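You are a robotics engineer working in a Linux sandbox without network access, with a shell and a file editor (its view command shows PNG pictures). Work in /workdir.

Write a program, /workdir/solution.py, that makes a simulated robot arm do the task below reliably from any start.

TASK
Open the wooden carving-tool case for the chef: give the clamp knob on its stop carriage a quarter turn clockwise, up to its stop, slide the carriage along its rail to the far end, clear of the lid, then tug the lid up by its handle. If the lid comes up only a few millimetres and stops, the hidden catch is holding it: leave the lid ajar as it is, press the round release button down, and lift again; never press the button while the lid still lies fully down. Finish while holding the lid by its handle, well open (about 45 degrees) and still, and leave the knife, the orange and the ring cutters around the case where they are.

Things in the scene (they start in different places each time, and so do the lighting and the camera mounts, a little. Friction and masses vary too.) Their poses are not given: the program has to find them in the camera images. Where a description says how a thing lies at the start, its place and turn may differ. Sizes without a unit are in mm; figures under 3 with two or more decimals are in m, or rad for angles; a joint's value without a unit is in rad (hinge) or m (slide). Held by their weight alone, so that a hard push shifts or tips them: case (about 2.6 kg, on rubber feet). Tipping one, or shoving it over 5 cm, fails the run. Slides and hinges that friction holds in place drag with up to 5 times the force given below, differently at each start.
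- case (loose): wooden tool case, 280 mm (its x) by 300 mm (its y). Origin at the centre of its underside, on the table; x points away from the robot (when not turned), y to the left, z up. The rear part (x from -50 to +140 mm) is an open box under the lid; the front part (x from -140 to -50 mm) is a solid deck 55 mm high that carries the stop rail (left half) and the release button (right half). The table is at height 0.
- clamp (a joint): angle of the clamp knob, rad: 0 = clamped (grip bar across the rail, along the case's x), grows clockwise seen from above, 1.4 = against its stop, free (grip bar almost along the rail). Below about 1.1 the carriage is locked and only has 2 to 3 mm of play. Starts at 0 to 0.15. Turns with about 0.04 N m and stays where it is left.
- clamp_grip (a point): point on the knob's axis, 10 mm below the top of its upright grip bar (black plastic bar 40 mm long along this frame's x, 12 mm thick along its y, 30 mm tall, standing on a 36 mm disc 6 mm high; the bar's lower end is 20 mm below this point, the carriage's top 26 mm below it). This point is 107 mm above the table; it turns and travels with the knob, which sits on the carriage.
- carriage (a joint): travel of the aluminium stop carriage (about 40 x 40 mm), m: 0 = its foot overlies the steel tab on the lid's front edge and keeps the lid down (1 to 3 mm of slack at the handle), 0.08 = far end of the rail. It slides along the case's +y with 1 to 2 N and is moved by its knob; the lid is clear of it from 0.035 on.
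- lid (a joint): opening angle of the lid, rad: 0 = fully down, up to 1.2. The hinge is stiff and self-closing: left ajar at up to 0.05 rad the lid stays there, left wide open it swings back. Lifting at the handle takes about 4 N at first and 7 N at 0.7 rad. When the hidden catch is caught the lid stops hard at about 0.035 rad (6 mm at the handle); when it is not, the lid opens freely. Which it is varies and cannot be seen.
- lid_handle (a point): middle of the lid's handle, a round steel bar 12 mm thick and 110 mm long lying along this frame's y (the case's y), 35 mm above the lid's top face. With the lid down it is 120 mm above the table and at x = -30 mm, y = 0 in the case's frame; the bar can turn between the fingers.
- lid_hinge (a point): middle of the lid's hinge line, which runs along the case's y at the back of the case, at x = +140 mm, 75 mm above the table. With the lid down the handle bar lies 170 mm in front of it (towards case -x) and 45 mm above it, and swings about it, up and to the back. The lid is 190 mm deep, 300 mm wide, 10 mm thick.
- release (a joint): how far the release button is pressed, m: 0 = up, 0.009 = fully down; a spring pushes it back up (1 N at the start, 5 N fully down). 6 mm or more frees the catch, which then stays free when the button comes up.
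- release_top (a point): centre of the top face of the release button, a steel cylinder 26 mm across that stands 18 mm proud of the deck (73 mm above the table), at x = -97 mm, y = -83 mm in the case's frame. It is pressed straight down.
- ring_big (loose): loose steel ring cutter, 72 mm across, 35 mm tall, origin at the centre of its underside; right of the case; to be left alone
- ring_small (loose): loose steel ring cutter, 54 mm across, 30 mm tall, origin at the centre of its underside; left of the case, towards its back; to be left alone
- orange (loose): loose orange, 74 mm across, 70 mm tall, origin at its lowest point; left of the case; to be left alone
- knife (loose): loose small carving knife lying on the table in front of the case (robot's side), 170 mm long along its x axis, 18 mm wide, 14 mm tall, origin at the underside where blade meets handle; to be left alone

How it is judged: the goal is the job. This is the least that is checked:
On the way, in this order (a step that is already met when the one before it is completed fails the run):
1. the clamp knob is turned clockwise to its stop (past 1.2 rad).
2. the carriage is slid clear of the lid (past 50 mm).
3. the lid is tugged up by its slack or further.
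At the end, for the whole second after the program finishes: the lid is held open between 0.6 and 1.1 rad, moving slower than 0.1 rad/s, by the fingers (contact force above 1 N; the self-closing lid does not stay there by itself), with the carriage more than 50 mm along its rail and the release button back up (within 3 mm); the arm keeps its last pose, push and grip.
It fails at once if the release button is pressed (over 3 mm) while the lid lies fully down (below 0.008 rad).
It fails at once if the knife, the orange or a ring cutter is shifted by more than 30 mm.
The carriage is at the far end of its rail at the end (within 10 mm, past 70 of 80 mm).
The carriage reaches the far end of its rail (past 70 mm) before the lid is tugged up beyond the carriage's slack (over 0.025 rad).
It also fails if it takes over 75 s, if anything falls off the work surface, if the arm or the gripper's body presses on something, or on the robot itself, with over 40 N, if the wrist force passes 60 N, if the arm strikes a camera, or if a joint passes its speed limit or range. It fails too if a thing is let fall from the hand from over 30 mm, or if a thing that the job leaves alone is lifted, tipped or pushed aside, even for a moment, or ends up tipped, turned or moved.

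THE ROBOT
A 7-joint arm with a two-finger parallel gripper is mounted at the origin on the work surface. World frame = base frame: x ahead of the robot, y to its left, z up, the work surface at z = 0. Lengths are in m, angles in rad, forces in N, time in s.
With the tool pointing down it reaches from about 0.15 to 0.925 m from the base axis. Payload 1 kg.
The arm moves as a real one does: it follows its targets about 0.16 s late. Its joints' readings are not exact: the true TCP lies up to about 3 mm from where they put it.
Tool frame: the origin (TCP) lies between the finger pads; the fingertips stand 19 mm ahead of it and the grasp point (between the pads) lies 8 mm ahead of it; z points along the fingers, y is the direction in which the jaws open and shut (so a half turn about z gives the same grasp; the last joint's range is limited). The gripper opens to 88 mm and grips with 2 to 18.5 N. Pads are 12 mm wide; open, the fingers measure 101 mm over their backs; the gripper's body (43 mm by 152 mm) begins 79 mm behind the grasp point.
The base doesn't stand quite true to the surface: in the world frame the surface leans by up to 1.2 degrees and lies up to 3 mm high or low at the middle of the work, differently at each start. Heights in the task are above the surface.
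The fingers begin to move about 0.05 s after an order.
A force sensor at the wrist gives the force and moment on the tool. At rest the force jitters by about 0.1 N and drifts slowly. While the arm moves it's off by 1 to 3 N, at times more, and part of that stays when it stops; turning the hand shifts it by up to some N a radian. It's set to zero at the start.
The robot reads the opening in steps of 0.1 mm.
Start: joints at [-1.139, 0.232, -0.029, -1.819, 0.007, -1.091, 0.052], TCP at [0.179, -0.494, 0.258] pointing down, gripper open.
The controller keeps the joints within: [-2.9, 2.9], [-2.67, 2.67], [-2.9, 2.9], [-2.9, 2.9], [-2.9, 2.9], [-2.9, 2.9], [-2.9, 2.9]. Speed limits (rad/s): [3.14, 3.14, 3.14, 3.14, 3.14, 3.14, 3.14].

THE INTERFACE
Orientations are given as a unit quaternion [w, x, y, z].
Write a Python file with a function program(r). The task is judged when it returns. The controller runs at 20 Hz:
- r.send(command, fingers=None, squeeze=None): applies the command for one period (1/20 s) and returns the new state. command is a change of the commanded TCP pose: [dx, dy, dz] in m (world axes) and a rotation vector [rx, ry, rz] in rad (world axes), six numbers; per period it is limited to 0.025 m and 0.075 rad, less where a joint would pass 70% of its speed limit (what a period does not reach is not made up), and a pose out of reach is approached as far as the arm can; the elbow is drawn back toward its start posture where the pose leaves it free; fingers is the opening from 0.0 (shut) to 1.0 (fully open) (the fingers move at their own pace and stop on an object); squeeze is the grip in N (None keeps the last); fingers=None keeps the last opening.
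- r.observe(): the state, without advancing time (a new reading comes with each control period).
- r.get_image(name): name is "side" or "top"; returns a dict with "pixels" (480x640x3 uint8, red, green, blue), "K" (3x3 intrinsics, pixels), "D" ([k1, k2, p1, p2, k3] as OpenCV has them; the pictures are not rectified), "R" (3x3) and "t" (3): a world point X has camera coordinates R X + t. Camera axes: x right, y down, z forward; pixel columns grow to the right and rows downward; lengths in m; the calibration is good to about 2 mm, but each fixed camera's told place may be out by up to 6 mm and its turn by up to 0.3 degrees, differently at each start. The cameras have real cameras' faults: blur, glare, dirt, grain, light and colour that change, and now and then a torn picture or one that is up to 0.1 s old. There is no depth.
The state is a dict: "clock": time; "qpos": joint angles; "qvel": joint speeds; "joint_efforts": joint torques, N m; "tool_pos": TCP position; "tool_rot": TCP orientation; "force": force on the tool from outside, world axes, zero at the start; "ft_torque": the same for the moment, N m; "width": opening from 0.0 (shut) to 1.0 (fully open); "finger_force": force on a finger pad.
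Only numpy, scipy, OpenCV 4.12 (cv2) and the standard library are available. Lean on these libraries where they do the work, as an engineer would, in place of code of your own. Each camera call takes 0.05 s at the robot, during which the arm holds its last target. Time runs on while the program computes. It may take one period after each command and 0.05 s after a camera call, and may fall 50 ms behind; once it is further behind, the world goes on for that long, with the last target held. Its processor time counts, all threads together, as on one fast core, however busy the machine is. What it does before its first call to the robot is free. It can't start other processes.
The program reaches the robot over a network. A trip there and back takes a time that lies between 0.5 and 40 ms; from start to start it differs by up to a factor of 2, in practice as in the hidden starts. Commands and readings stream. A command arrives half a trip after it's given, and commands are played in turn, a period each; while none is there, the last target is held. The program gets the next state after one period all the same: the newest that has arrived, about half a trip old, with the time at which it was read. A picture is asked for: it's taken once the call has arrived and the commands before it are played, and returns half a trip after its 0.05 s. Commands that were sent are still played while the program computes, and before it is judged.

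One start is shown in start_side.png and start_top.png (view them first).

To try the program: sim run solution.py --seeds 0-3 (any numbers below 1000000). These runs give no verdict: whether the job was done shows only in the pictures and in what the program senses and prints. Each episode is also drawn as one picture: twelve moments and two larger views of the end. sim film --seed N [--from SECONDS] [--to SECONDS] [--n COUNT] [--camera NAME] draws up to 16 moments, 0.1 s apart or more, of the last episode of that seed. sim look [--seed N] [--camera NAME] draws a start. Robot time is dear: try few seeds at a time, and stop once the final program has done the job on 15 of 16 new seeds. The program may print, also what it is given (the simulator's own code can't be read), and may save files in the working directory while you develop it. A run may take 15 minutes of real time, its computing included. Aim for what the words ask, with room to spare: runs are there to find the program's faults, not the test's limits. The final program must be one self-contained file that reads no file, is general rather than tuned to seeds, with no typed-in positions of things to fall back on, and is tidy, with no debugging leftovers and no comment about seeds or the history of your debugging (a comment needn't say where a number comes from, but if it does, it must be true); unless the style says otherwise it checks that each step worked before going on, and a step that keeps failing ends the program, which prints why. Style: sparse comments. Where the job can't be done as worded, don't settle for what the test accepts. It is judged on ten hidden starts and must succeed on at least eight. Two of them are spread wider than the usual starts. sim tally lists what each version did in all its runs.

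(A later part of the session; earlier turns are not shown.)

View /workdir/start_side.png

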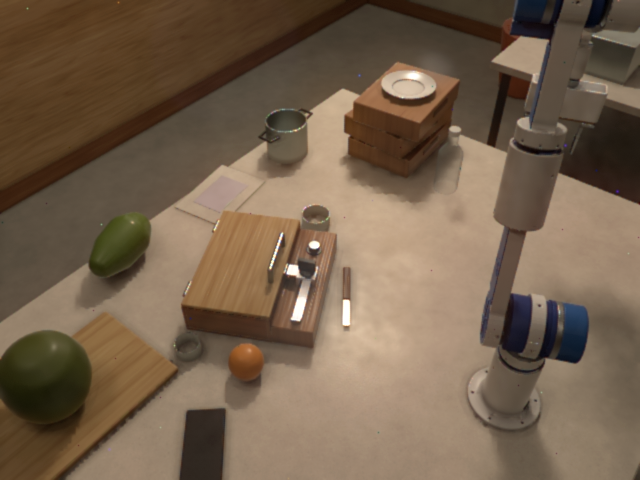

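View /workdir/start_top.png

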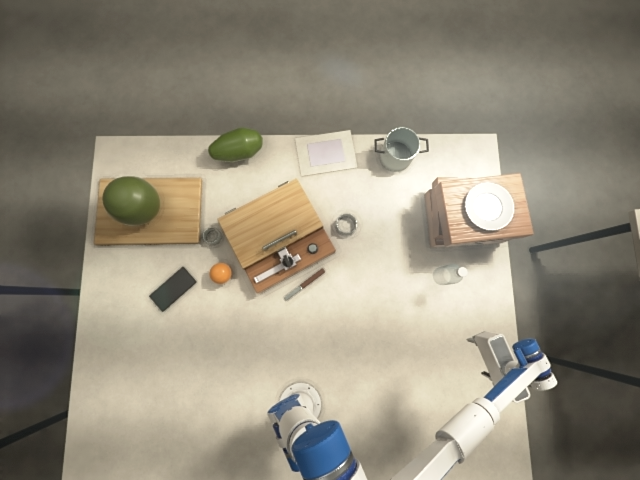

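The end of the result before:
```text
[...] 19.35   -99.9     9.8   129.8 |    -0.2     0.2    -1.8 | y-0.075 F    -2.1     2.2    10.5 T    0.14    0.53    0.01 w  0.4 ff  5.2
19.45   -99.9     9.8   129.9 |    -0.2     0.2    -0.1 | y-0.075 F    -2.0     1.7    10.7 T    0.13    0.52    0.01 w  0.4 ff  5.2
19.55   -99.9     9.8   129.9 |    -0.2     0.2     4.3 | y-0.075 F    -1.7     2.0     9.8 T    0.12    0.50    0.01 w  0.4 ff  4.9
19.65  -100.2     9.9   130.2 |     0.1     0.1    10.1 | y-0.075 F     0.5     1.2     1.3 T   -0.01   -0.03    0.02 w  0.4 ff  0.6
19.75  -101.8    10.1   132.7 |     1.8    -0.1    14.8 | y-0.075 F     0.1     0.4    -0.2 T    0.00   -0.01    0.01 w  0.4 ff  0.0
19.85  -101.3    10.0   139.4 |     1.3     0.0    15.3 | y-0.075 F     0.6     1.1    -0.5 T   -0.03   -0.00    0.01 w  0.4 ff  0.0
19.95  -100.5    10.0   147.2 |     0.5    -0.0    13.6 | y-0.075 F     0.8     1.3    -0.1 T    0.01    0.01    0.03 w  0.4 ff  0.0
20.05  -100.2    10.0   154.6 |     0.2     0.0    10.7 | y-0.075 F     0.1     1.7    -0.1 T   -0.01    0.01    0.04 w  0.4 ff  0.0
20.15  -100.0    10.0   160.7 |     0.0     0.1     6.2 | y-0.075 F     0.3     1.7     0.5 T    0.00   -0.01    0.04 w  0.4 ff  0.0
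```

```bash
cd /workdir; cat > solution.py <<'E'
"""Open the carving-tool case: turn the knob, slide the carriage, free the catch, hold the lid up."""
import cv2
import numpy as np
from scipy.optimize import least_squares
from scipy.spatial.transform import Rotation

# Geometry in the case's frame, m.
HALF_WIDTH, FRONT, SEAM, BACK = 0.150, -0.140, -0.050, 0.140
DECK_TOP, RAIL_TOP, LID_TOP, RAIL_HALF = 0.055, 0.061, 0.085, 0.011
KNOB = np.array([-0.100, 0.010, 0.107])
HANDLE = np.array([-0.030, 0.0, 0.120])
HINGE = np.array([0.140, 0.0, 0.075])
BUTTON = np.array([-0.097, -0.083, 0.073])
BAR, TRAVEL, KNOB_STOP, OPEN_ANGLE = 0.012, 0.080, 1.4, np.pi / 4

DT = 0.05
STROKE, GRASP_AHEAD, TIP_AHEAD, GRIP = 0.088, 0.008, 0.011, 18.5
CLEAR = 0.165  # height at which the fingertips pass over everything on the case
ACROSS = -np.pi / 2  # hand yaw with the jaws along the case's x
X, Y, Z = np.eye(3)


class Failure(Exception):
    pass


def turn_z(angle):
    return Rotation.from_rotvec([0.0, 0.0, angle]).as_matrix()


def ease(seconds):
    u = np.linspace(0, 1, max(2, round(seconds / DT)) + 1)[1:]
    return u * u * (3 - 2 * u)


class View:
    """Median of a few pictures from one camera, as brightness and two colour ratios."""

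    def __init__(self, shots):
        self.K, self.D, self.R, self.t = (np.asarray(shots[0][k], float) for k in "KDRt")
        self.eye = -self.R.T @ self.t
        self.rgb = np.median([s["pixels"] for s in shots], axis=0).astype(np.float32)
        red, green, blue = cv2.split(np.log(cv2.GaussianBlur(self.rgb, (0, 0), 0.7) + 8.0))
        self.features = cv2.merge([0.35 * (red + green), red - blue, 2.0 * (red - green)])

    def project(self, points):
        pixels, _ = cv2.projectPoints(points.reshape(-1, 3), cv2.Rodrigues(self.R)[0], self.t, self.K, self.D)
        return pixels.reshape(*points.shape[:-1], 2)

    def sample(self, pixels):
        return cv2.remap(self.features, pixels.astype(np.float32), None, cv2.INTER_LINEAR,
                         borderMode=cv2.BORDER_REPLICATE)


def rough_poses(views, count=8):
    """Best matches (x, y, yaw) of a lid, deck and rail pattern in the pictures laid flat."""
    cell, half = 0.006, 40
    xs, ys = np.arange(-0.1, 1.15, cell), np.arange(-0.8, 0.8, cell)
    gx, gy = np.meshgrid(xs, ys, indexing="ij")
    plane = np.dstack([gx, gy, np.full_like(gx, (DECK_TOP + LID_TOP) / 2)])
    plan = np.mean([v.sample(v.project(plane)) for v in views], axis=0)
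    light, wood = plan[..., 0], plan[..., 1] + plan[..., 2]
    u, v = np.mgrid[-half:half + 1, -half:half + 1] * cell

    def contrast(image, high, low):
        pattern = high / high.sum() - low / low.sum()
        return cv2.matchTemplate(image, pattern.astype(np.float32), cv2.TM_CCORR)

    found = []
    for yaw in np.radians(np.arange(-90, 91, 5)):
        x, y = u * np.cos(yaw) + v * np.sin(yaw), v * np.cos(yaw) - u * np.sin(yaw)
        edge = np.maximum(abs(x) - BACK, abs(y) - HALF_WIDTH)
        inside, rim = edge < 0, (edge >= 0) & (edge < 0.03)
        rail = (abs(x - KNOB[0]) < RAIL_HALF) & (y > -0.02) & (y < 0.125)
        lid, deck = inside & (x > SEAM), inside & (x <= SEAM) & ~rail
        score = (np.minimum(contrast(wood, inside, rim), 0.5) + np.minimum(contrast(light, lid, deck), 0.3)
                 + contrast(wood, deck, rail).clip(-0.5, 0.6) + 0.3 * contrast(wood, inside, rim))
        for _ in range(3):
            _, best, _, (j, i) = cv2.minMaxLoc(score)
            found.append((best, xs[i + half], ys[j + half], yaw))
            cv2.circle(score, (j, i), 25, -9.0, -1)
    poses = []
    for _, *pose in sorted(found, reverse=True):
        if all(np.hypot(pose[0] - p[0], pose[1] - p[1]) > 0.04 or abs(pose[2] - p[2]) > 0.25 for p in poses):
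            poses.append(pose)
    return poses[:count]


def case_edges(eye):
    """Short pieces (n, 2, 3) of the case's edges that show from eye, all in the case's frame."""
    w, low = HALF_WIDTH, 0.002
    lines = [((x, -w, z), (x, w, z)) for x, z in ((BACK, LID_TOP), (SEAM, LID_TOP), (FRONT, DECK_TOP))]
    for side in (-1, 1):
        y, x = side * w, KNOB[0] + side * RAIL_HALF
        lines += [((SEAM, y, LID_TOP), (BACK, y, LID_TOP)), ((FRONT, y, DECK_TOP), (SEAM, y, DECK_TOP)),
                  ((x, 0.04, RAIL_TOP), (x, 0.125, RAIL_TOP))]
        if eye[1] / y > 3:
            lines.append(((FRONT, y, low), (BACK, y, low)))
    if eye[0] < 3 * FRONT:
        lines.append(((FRONT, -w, low), (FRONT, w, low)))
    pieces = []
    for a, b in np.array(lines):
        knots = np.linspace(a, b, round(np.linalg.norm(b - a) / 0.03) + 1)
        pieces += zip(knots[:-1], knots[1:])
    return np.array(pieces)


def find_edges(view, ends, reach):
    """Strongest step within reach pixels across each projected piece: its pixel, normal and strength."""
    along = ends[:, 1] - ends[:, 0]
    normal = along[:, ::-1] * [1, -1] / np.linalg.norm(along, axis=1, keepdims=True)
    offsets = np.arange(-reach - 0.5, reach + 0.51, 0.25)
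    base = ends[:, None, 0] + np.linspace(0.1, 0.9, 8)[:, None] * along[:, None]
    grid = base[:, :, None] + offsets[:, None] * normal[:, None, None]
    profile = view.sample(grid.reshape(-1, len(offsets), 2)).reshape(len(ends), 8, -1, 3).mean(1)
    slope = np.linalg.norm(profile[:, 4:] - profile[:, :-4], axis=2)
    shift = offsets[2:-2][np.argmax(slope * np.exp(-0.3 * (offsets[2:-2] / reach) ** 2), axis=1)]
    return ends.mean(1) + shift[:, None] * normal, normal, slope.max(1)


def fit_case(views, rough):
    """Fit the edges in all views; returns the share that match, the case's axes and its origin."""
    # p: x, y, yaw, height, two leans, then each camera's misplacement.
    def pose(p):
        return Rotation.from_rotvec([p[4], p[5], 0]).as_matrix() @ turn_z(p[2]), p[[0, 1, 3]]

    def pixels(p, k, points):
        axes, origin = pose(p)
        return views[k].project(points @ axes.T + origin + p[6 + 3 * k:9 + 3 * k])

    def misses(p):
        return [((pixels(p, k, pieces[k].mean(1)) - at) * normal).sum(1) for k, (at, normal, _) in enumerate(seen)]

    def cost(p):
        miss = np.concatenate(misses(p))
        return np.r_[miss / np.hypot(1, miss / (0.3 * reach)), p[3:] / spread]

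    spread = np.r_[0.003, 0.01, 0.01, [0.004] * 3 * len(views)]
    p = np.r_[rough, np.zeros(len(spread))]
    pieces = [case_edges((v.eye - [p[0], p[1], 0]) @ turn_z(p[2])) for v in views]
    for reach in (8, 5, 3, 2):
        seen = [find_edges(v, pixels(p, k, pieces[k]), reach) for k, v in enumerate(views)]
        p = least_squares(cost, p, x_scale=0.01, max_nfev=12).x
    share = np.mean([np.mean((abs(m) < 1.0) & (s[2] > 0.03)) for m, s in zip(misses(p), seen)])
    return share, *pose(p)


def find_case(r):
    for _ in range(3):
        views = [View([r.get_image(name) for _ in range(3)]) for name in ("top", "side")]
        share, axes, origin = max((fit_case(views, p) for p in rough_poses(views)), key=lambda fit: fit[0])
        if share > 0.5:
            print(f"case at {origin.round(3)}, turned {np.arctan2(axes[1, 0], axes[0, 0]):.2f}, edges {share:.0%}")
            return axes, origin
    raise Failure("the case was not found in the pictures")


class Hand:
    """The downward-pointing hand; places are those of the grasp point in the case's frame."""

    def __init__(self, r, axes, origin):
        self.r, self.axes, self.origin = r, axes, origin
        self.zero = np.zeros(4)
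        self.read(r.observe())
        self.tcp = np.array(self.state["tool_pos"])
        self.rot = Rotation.from_quat(self.state["tool_rot"], scalar_first=True)
        self.aim, self.aim_yaw = self.pos, self.yaw

    def read(self, state):
        self.state = state
        rot = self.axes.T @ Rotation.from_quat(state["tool_rot"], scalar_first=True).as_matrix()
        self.pos = (state["tool_pos"] - self.origin) @ self.axes + GRASP_AHEAD * rot[:, 2]
        self.yaw = np.arctan2(rot[1, 0], rot[0, 0])
        self.width = state["width"] * STROKE
        self.load = np.r_[state["force"] @ self.axes, state["ft_torque"] @ self.axes[:, 2]]
        self.force, self.twist = (self.load - self.zero)[:3], (self.load - self.zero)[3]

    def step(self, aim=None, yaw=None, **fingers):
        self.aim = self.aim if aim is None else np.array(aim)
        self.aim_yaw = self.aim_yaw if yaw is None else yaw
        tcp = self.origin + self.axes @ (self.aim + GRASP_AHEAD * Z)
        rot = Rotation.from_matrix(self.axes @ turn_z(self.aim_yaw) @ np.diag([1.0, -1.0, -1.0]))
        self.read(self.r.send(np.r_[tcp - self.tcp, (rot * self.rot.inv()).as_rotvec()], **fingers))
        self.tcp, self.rot = tcp, rot
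        if np.linalg.norm(self.force) > 35:
            self.r.send(np.r_[self.state["tool_pos"] - tcp, np.zeros(3)])
            raise Failure(f"unexpected force of {np.linalg.norm(self.force):.0f} N on the hand")

    def wait(self, seconds, **fingers):
        for _ in range(round(seconds / DT)):
            self.step(**fingers)

    def move(self, goal, yaw=None, speed=0.2, **fingers):
        start, start_yaw = self.aim, self.aim_yaw
        turn = 0.0 if yaw is None else yaw - start_yaw
        for u in ease(0.3 + max(np.linalg.norm(goal - start) / speed, abs(turn) / 0.8)):
            self.step(start + u * (goal - start), start_yaw + u * turn, **fingers)

    def hover(self, place, yaw, opening):
        """Go over a place by way of the clear height, and make up any lost command."""
        if self.aim[2] < CLEAR - 0.001:
            self.move(np.r_[self.aim[:2], CLEAR])
        self.move(np.r_[place[:2], CLEAR], yaw, fingers=opening / STROKE)
        for _ in range(3):
            self.wait(0.35)
            if np.linalg.norm(self.aim - self.pos) < 0.003 and abs(self.aim_yaw - self.yaw) < 0.02:
                return
            self.wait(0.3)
            goal = self.aim
            self.aim, self.aim_yaw = self.pos, self.yaw
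            self.tcp = np.array(self.state["tool_pos"])
            self.rot = Rotation.from_quat(self.state["tool_rot"], scalar_first=True)
            self.move(goal, yaw)
        raise Failure("the hand does not reach its place over the case")

    def tare(self):
        loads = []
        for _ in range(4):
            self.step()
            loads.append(self.load)
        self.zero = np.mean(loads, axis=0)

    def descend(self, height):
        """Go straight down; stops and returns False on meeting something."""
        self.tare()
        start = self.aim
        for u in np.r_[ease(0.3 + (start[2] - height) / 0.06), np.ones(5)]:
            self.step(start + u * (height - start[2]) * Z)
            if self.force[2] > 8:
                self.move(self.pos + 0.005 * Z)
                return False
        return True

    def yielded(self, directions, rate=0.2):
        """The aim, drawn toward where the hand really is along the given case axes."""
        return self.aim + rate * directions * (self.pos - self.aim)

    def grasp_bar(self, place, yaw):
        """Grip a 12 mm bar from above, letting the jaws centre the hand on it."""
        for opening in (0.045, 0.060):
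            self.hover(place, yaw, opening)
            if self.descend(place[2]):
                self.tare()
                self.wait(0.4, fingers=0.0, squeeze=5.0)
                for i in range(16):
                    self.step(self.yielded(X + Y), squeeze=5.0 if i < 8 else GRIP)
                if self.holds_bar():
                    return True
            self.let_go()
        return False

    def holds_bar(self):
        return 0.7 * BAR < self.width < 1.5 * BAR and self.state["finger_force"] > 3

    def let_go(self):
        self.wait(0.45, fingers=0.045 / STROKE)


def turn_knob(hand):
    """Turn clockwise until the stop pushes back; returns whether it was met at the right angle."""
    drag = []
    while hand.aim_yaw > -KNOB_STOP - 0.35:
        near = hand.aim_yaw < 0.2 - KNOB_STOP
        hand.step(hand.yielded(X + Y), hand.aim_yaw - (0.25 if near else 0.6) * DT)
        if not near:
            drag.append(hand.twist)
        elif hand.yaw < 0.05 - KNOB_STOP and hand.twist > np.median(drag[-12:] or [0.0]) + 0.12:
            break
    else:
        return False
    print(f"knob at its stop: hand turned to {-hand.yaw:.2f} rad, {hand.twist:.2f} N m")
    for _ in range(6):
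        hand.step(hand.yielded(X + Y), hand.aim_yaw + 0.3 * (max(hand.yaw, -KNOB_STOP - 0.03) - hand.aim_yaw))
    return hand.holds_bar()


def slide_carriage(hand, start):
    """Slide until the rail's end pushes back; returns whether it was met at the right place."""
    drag, arrived, speed = [], False, 0.0
    while hand.holds_bar() and hand.pos[1] - start < TRAVEL + 0.015:
        near = hand.pos[1] - start > TRAVEL - 0.018
        speed = 0.009 if near else min(0.03, speed + 0.003)
        hand.step(hand.yielded(X, 0.1) + speed * DT * Y)
        push, gone = -hand.force[1], hand.pos[1] - start
        if gone < TRAVEL - 0.008:
            drag.append(push)
        elif push > np.median(drag[-20:] or [0.0]) + 4:
            arrived = True
        if arrived or push > 19:
            break
    print(f"carriage slid {1000 * (hand.pos[1] - start):.0f} mm, last push {-hand.force[1]:.1f} N")
    for _ in range(6):
        hand.step(hand.yielded(X + Y, 0.3))
    return arrived


def clear_carriage(hand):
    """Unclamp and slide the carriage; returns how far the case is from where the cameras put it."""
    place, yaw = KNOB + 0.002 * Z, -0.075
    for _ in range(3):
        if not hand.grasp_bar(place, yaw):
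            raise Failure("could not grip the clamp knob")
        home = hand.pos[1] - (place[1] - KNOB[1])
        turned = turn_knob(hand)
        start = hand.pos[1] - (place[1] - KNOB[1])
        done = turned and slide_carriage(hand, start)
        offset = np.array([hand.pos[0] - KNOB[0], home - KNOB[1], 0.0])
        place, yaw = place + np.clip(hand.pos[1] - place[1] + KNOB[1] - start, 0, TRAVEL) * Y, 0.3 - KNOB_STOP
        hand.let_go()
        if done:
            return offset
    raise Failure("the knob did not reach its stop" if not turned else "the carriage did not reach the rail's end")


def swing(angle):
    """The handle's place relative to the hinge."""
    return Rotation.from_rotvec(angle * Y).apply(HANDLE - HINGE)


def lid_angle(hand, hinge):
    arm, shut = hand.pos - hinge, swing(0.0)
    return np.arctan2(arm[2], -arm[0]) - np.arctan2(shut[2], -shut[0])


def tug_lid(hand, hinge):
    """Pull up with a limited force; returns True if the lid comes free, False if it stops ajar."""
    angles, pulls = [], []
    for i in range(120):
        angle = lid_angle(hand, hinge)
        tangent = np.cross(Y, swing(angle)) / np.linalg.norm(swing(angle))
        pull = -hand.force @ tangent
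        angles.append(angle)
        pulls.append(pull)
        if not hand.holds_bar():
            raise Failure("the handle slipped out of the fingers")
        if angle > 0.08:
            return True
        if i > 12 and min(pulls[-10:]) > 10 and angle - angles[-10] < 0.003 and angle > 0.02:
            print(f"lid stops at {angle:.3f} rad under {pull:.1f} N")
            return False
        limit = 12.5 if i < 60 else 16.0
        hand.step(hand.aim + np.clip(0.0008 * (limit - pull), -0.005, 0.007) * DT * tangent)
    raise Failure(f"the lid neither opens nor stops ajar ({angle:.3f} rad under {pull:.0f} N)")


def press_button(hand, place):
    """Press to the bottom with shut fingers; returns whether a sprung stroke was felt."""
    hand.hover(place, ACROSS, 0.0)
    top = place[2] + TIP_AHEAD
    if not hand.descend(top + 0.008):
        return False
    hand.tare()
    untouched = hand.pos[2]
    while hand.force[2] < 8.5 and hand.aim[2] > top - 0.022:
        hand.step(hand.aim - 0.009 * DT * Z)
        if hand.force[2] < 1.5:
            untouched = hand.pos[2]
    hand.wait(0.3)
    stroke = untouched - hand.pos[2]
    print(f"button pressed {1000 * stroke:.1f} mm with {hand.force[2]:.1f} N")
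    return stroke > 0.005


def raise_lid(hand, hinge):
    start, lead = lid_angle(hand, hinge), hand.aim - hand.pos
    base = hand.pos - swing(start)
    for u in np.r_[ease(3.5), np.ones(20)]:
        angle = start + u * (OPEN_ANGLE - start)
        radial = swing(lid_angle(hand, hinge)) / np.linalg.norm(swing(0.0))
        strain = hand.force @ radial
        lead = lead + 0.0005 * (strain - np.clip(strain, -1.5, 1.5)) * DT * radial
        hand.step(base + swing(angle) + lead)
        if not hand.holds_bar():
            raise Failure("the handle slipped out of the fingers")
    hand.wait(0.8)
    angle = lid_angle(hand, hinge)
    if abs(angle - OPEN_ANGLE) > 0.12 or not hand.holds_bar():
        raise Failure(f"the lid is not held well open ({angle:.2f} rad)")
    print(f"lid held at {angle:.2f} rad with {np.linalg.norm(hand.force):.1f} N")


def open_lid(hand, offset):
    angle = 0.0
    for presses in range(3):
        if not hand.grasp_bar(HINGE + swing(angle) + offset - 0.002 * Z, ACROSS):
            raise Failure("could not grip the lid's handle")
        hinge = hand.pos - swing(angle)
        if tug_lid(hand, hinge):
            return raise_lid(hand, hinge)
        for _ in range(8):
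            hand.step(hand.aim + 0.00005 * min(0.0, hand.force[2] + 4) * Z)
        angle = min(lid_angle(hand, hinge), 0.04)
        hand.let_go()
        if angle < 0.018:
            raise Failure("the lid does not stay ajar, so the button must not be pressed")
        if presses < 2 and not any(press_button(hand, BUTTON + offset) for _ in range(2)):
            raise Failure("the release button does not go down")
    raise Failure("the catch still holds the lid")


def program(r):
    try:
        hand = Hand(r, *find_case(r))
        open_lid(hand, clear_carriage(hand))
    except Failure as reason:
        print("stopped:", reason)
E
cat > mk.sh <<'E'
cat solution.py > dev.py; cat >> dev.py <<'F'
DBG={}
_fc=find_case
def find_case(r):
    a,o=_fc(r);DBG.update(R=a,o=o);return a,o
F
cat logw.py >> dev.py
E
cat > tv2.py <<'E'
import pickle,time,glob
from solution import *
for fn in sorted(glob.glob('data/s*.pkl')):
    d=pickle.load(open(fn,'rb'));t=time.process_time()
    vs=[View(d['top']),View(d['side'])]
    rp=rough_poses(vs);t1=time.process_time()-t
    fits=[fit_case(vs,q) for q in rp]
    q,a,o=max(fits,key=lambda f:f[0])
    print(fn,np.round(rp[0],3),o.round(4),np.round(np.arctan2(a[1,0],a[0,0]),4),a[:2,2].round(3),np.round([f[0] for f in fits],2),round(t1,2),round(time.process_time()-t,2))
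E
OMP_NUM_THREADS=1 python3 tv2.py; sh mk.sh; sim run dev.py --seeds 0-1
```

```text
data/s0.pkl [ 0.578 -0.02  -0.349] [ 0.5768 -0.0251 -0.0015] -0.3833 [ 0.    -0.007] [0.83 0.24 0.18 0.18 0.15 0.1  0.28 0.13] 0.13 0.77
data/s1.pkl [0.602 0.1   0.262] [ 6.063e-01  9.610e-02 -4.000e-04] 0.2675 [ 0. -0.] [0.79 0.36 0.29 0.15 0.13 0.13 0.11 0.04] 0.11 0.74
data/s2.pkl [ 0.596 -0.014 -0.175] [ 5.978e-01 -7.500e-03 -5.000e-04] -0.1925 [-0.004 -0.004] [0.89 0.24 0.88 0.19 0.45 0.19 0.17 0.15] 0.11 0.74
data/s3.pkl [0.56  0.01  0.436] [0.5599 0.0172 0.    ] 0.4642 [-0.006 -0.005] [0.9  0.91 0.18 0.3  0.18 0.26 0.18 0.34] 0.1 0.72
data/s4.pkl [ 0.566 -0.02   0.262] [ 0.5682 -0.0209 -0.0027] 0.2701 [ 0.002 -0.   ] [0.9  0.33 0.29 0.15 0.2  0.17 0.17 0.21] 0.11 0.72
data/s5.pkl [ 0.566 -0.056  0.   ] [ 0.5729 -0.0506 -0.002 ] 0.0086 [-0.002 -0.004] [0.84 0.37 0.25 0.27 0.15 0.15 0.29 0.15] 0.11 0.73
data/s6.pkl [0.548 0.04  0.087] [ 5.534e-01  3.500e-02 -2.000e-04] -0.0025 [-0.005 -0.004] [0.88 0.92 0.37 0.13 0.2  0.28 0.17 0.13] 0.1 0.73
data/s7.pkl [0.524 0.004 0.   ] [ 0.5297  0.006  -0.001 ] 0.0116 [-0.006 -0.007] [0.98 0.97 0.37 0.17 0.33 0.28 0.2  0.15] 0.1 0.72
seed 0: ran (30.44 s, 0.94 s of it while the program computed)
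  peaks (forces smoothed over 0.04 s; joint_speed as a share of its limit): {'wrist_N': 14.32, 'joint_speed': 0.17}
  printed:
    case at [ 0.577 -0.025 -0.001], turned -0.38, edges 84%
    knob at its stop: hand turned to 1.45 rad, 0.36 N m
    carriage slid 78 mm, last push 8.0 N
    lid held at 0.79 rad with 8.9 N
    /workdir/logs/l1799226564154478734.pkl
seed 1: ran (43.84 s, 0.97 s of it while the program computed)
  peaks (forces smoothed over 0.04 s; joint_speed as a share of its limit): {'wrist_N': 15.57, 'joint_speed': 0.17}
  printed:
    case at [ 0.607  0.096 -0.   ], turned 0.27, edges 78%
    knob at its stop: hand turned to 1.44 rad, 0.30 N m
    carriage slid 77 mm, last push 10.5 N
    lid stops at 0.031 rad under 11.6 N
    button pressed 7.6 mm with 14.1 N
    lid held at 0.79 rad with 7.9 N
    /workdir/logs/l1799226573289356158.pkl
seed 0 drawn, picture: /workdir/pics/film_11_0.png
seed 1 drawn, picture: /workdir/pics/film_11_1.png
2 run
```

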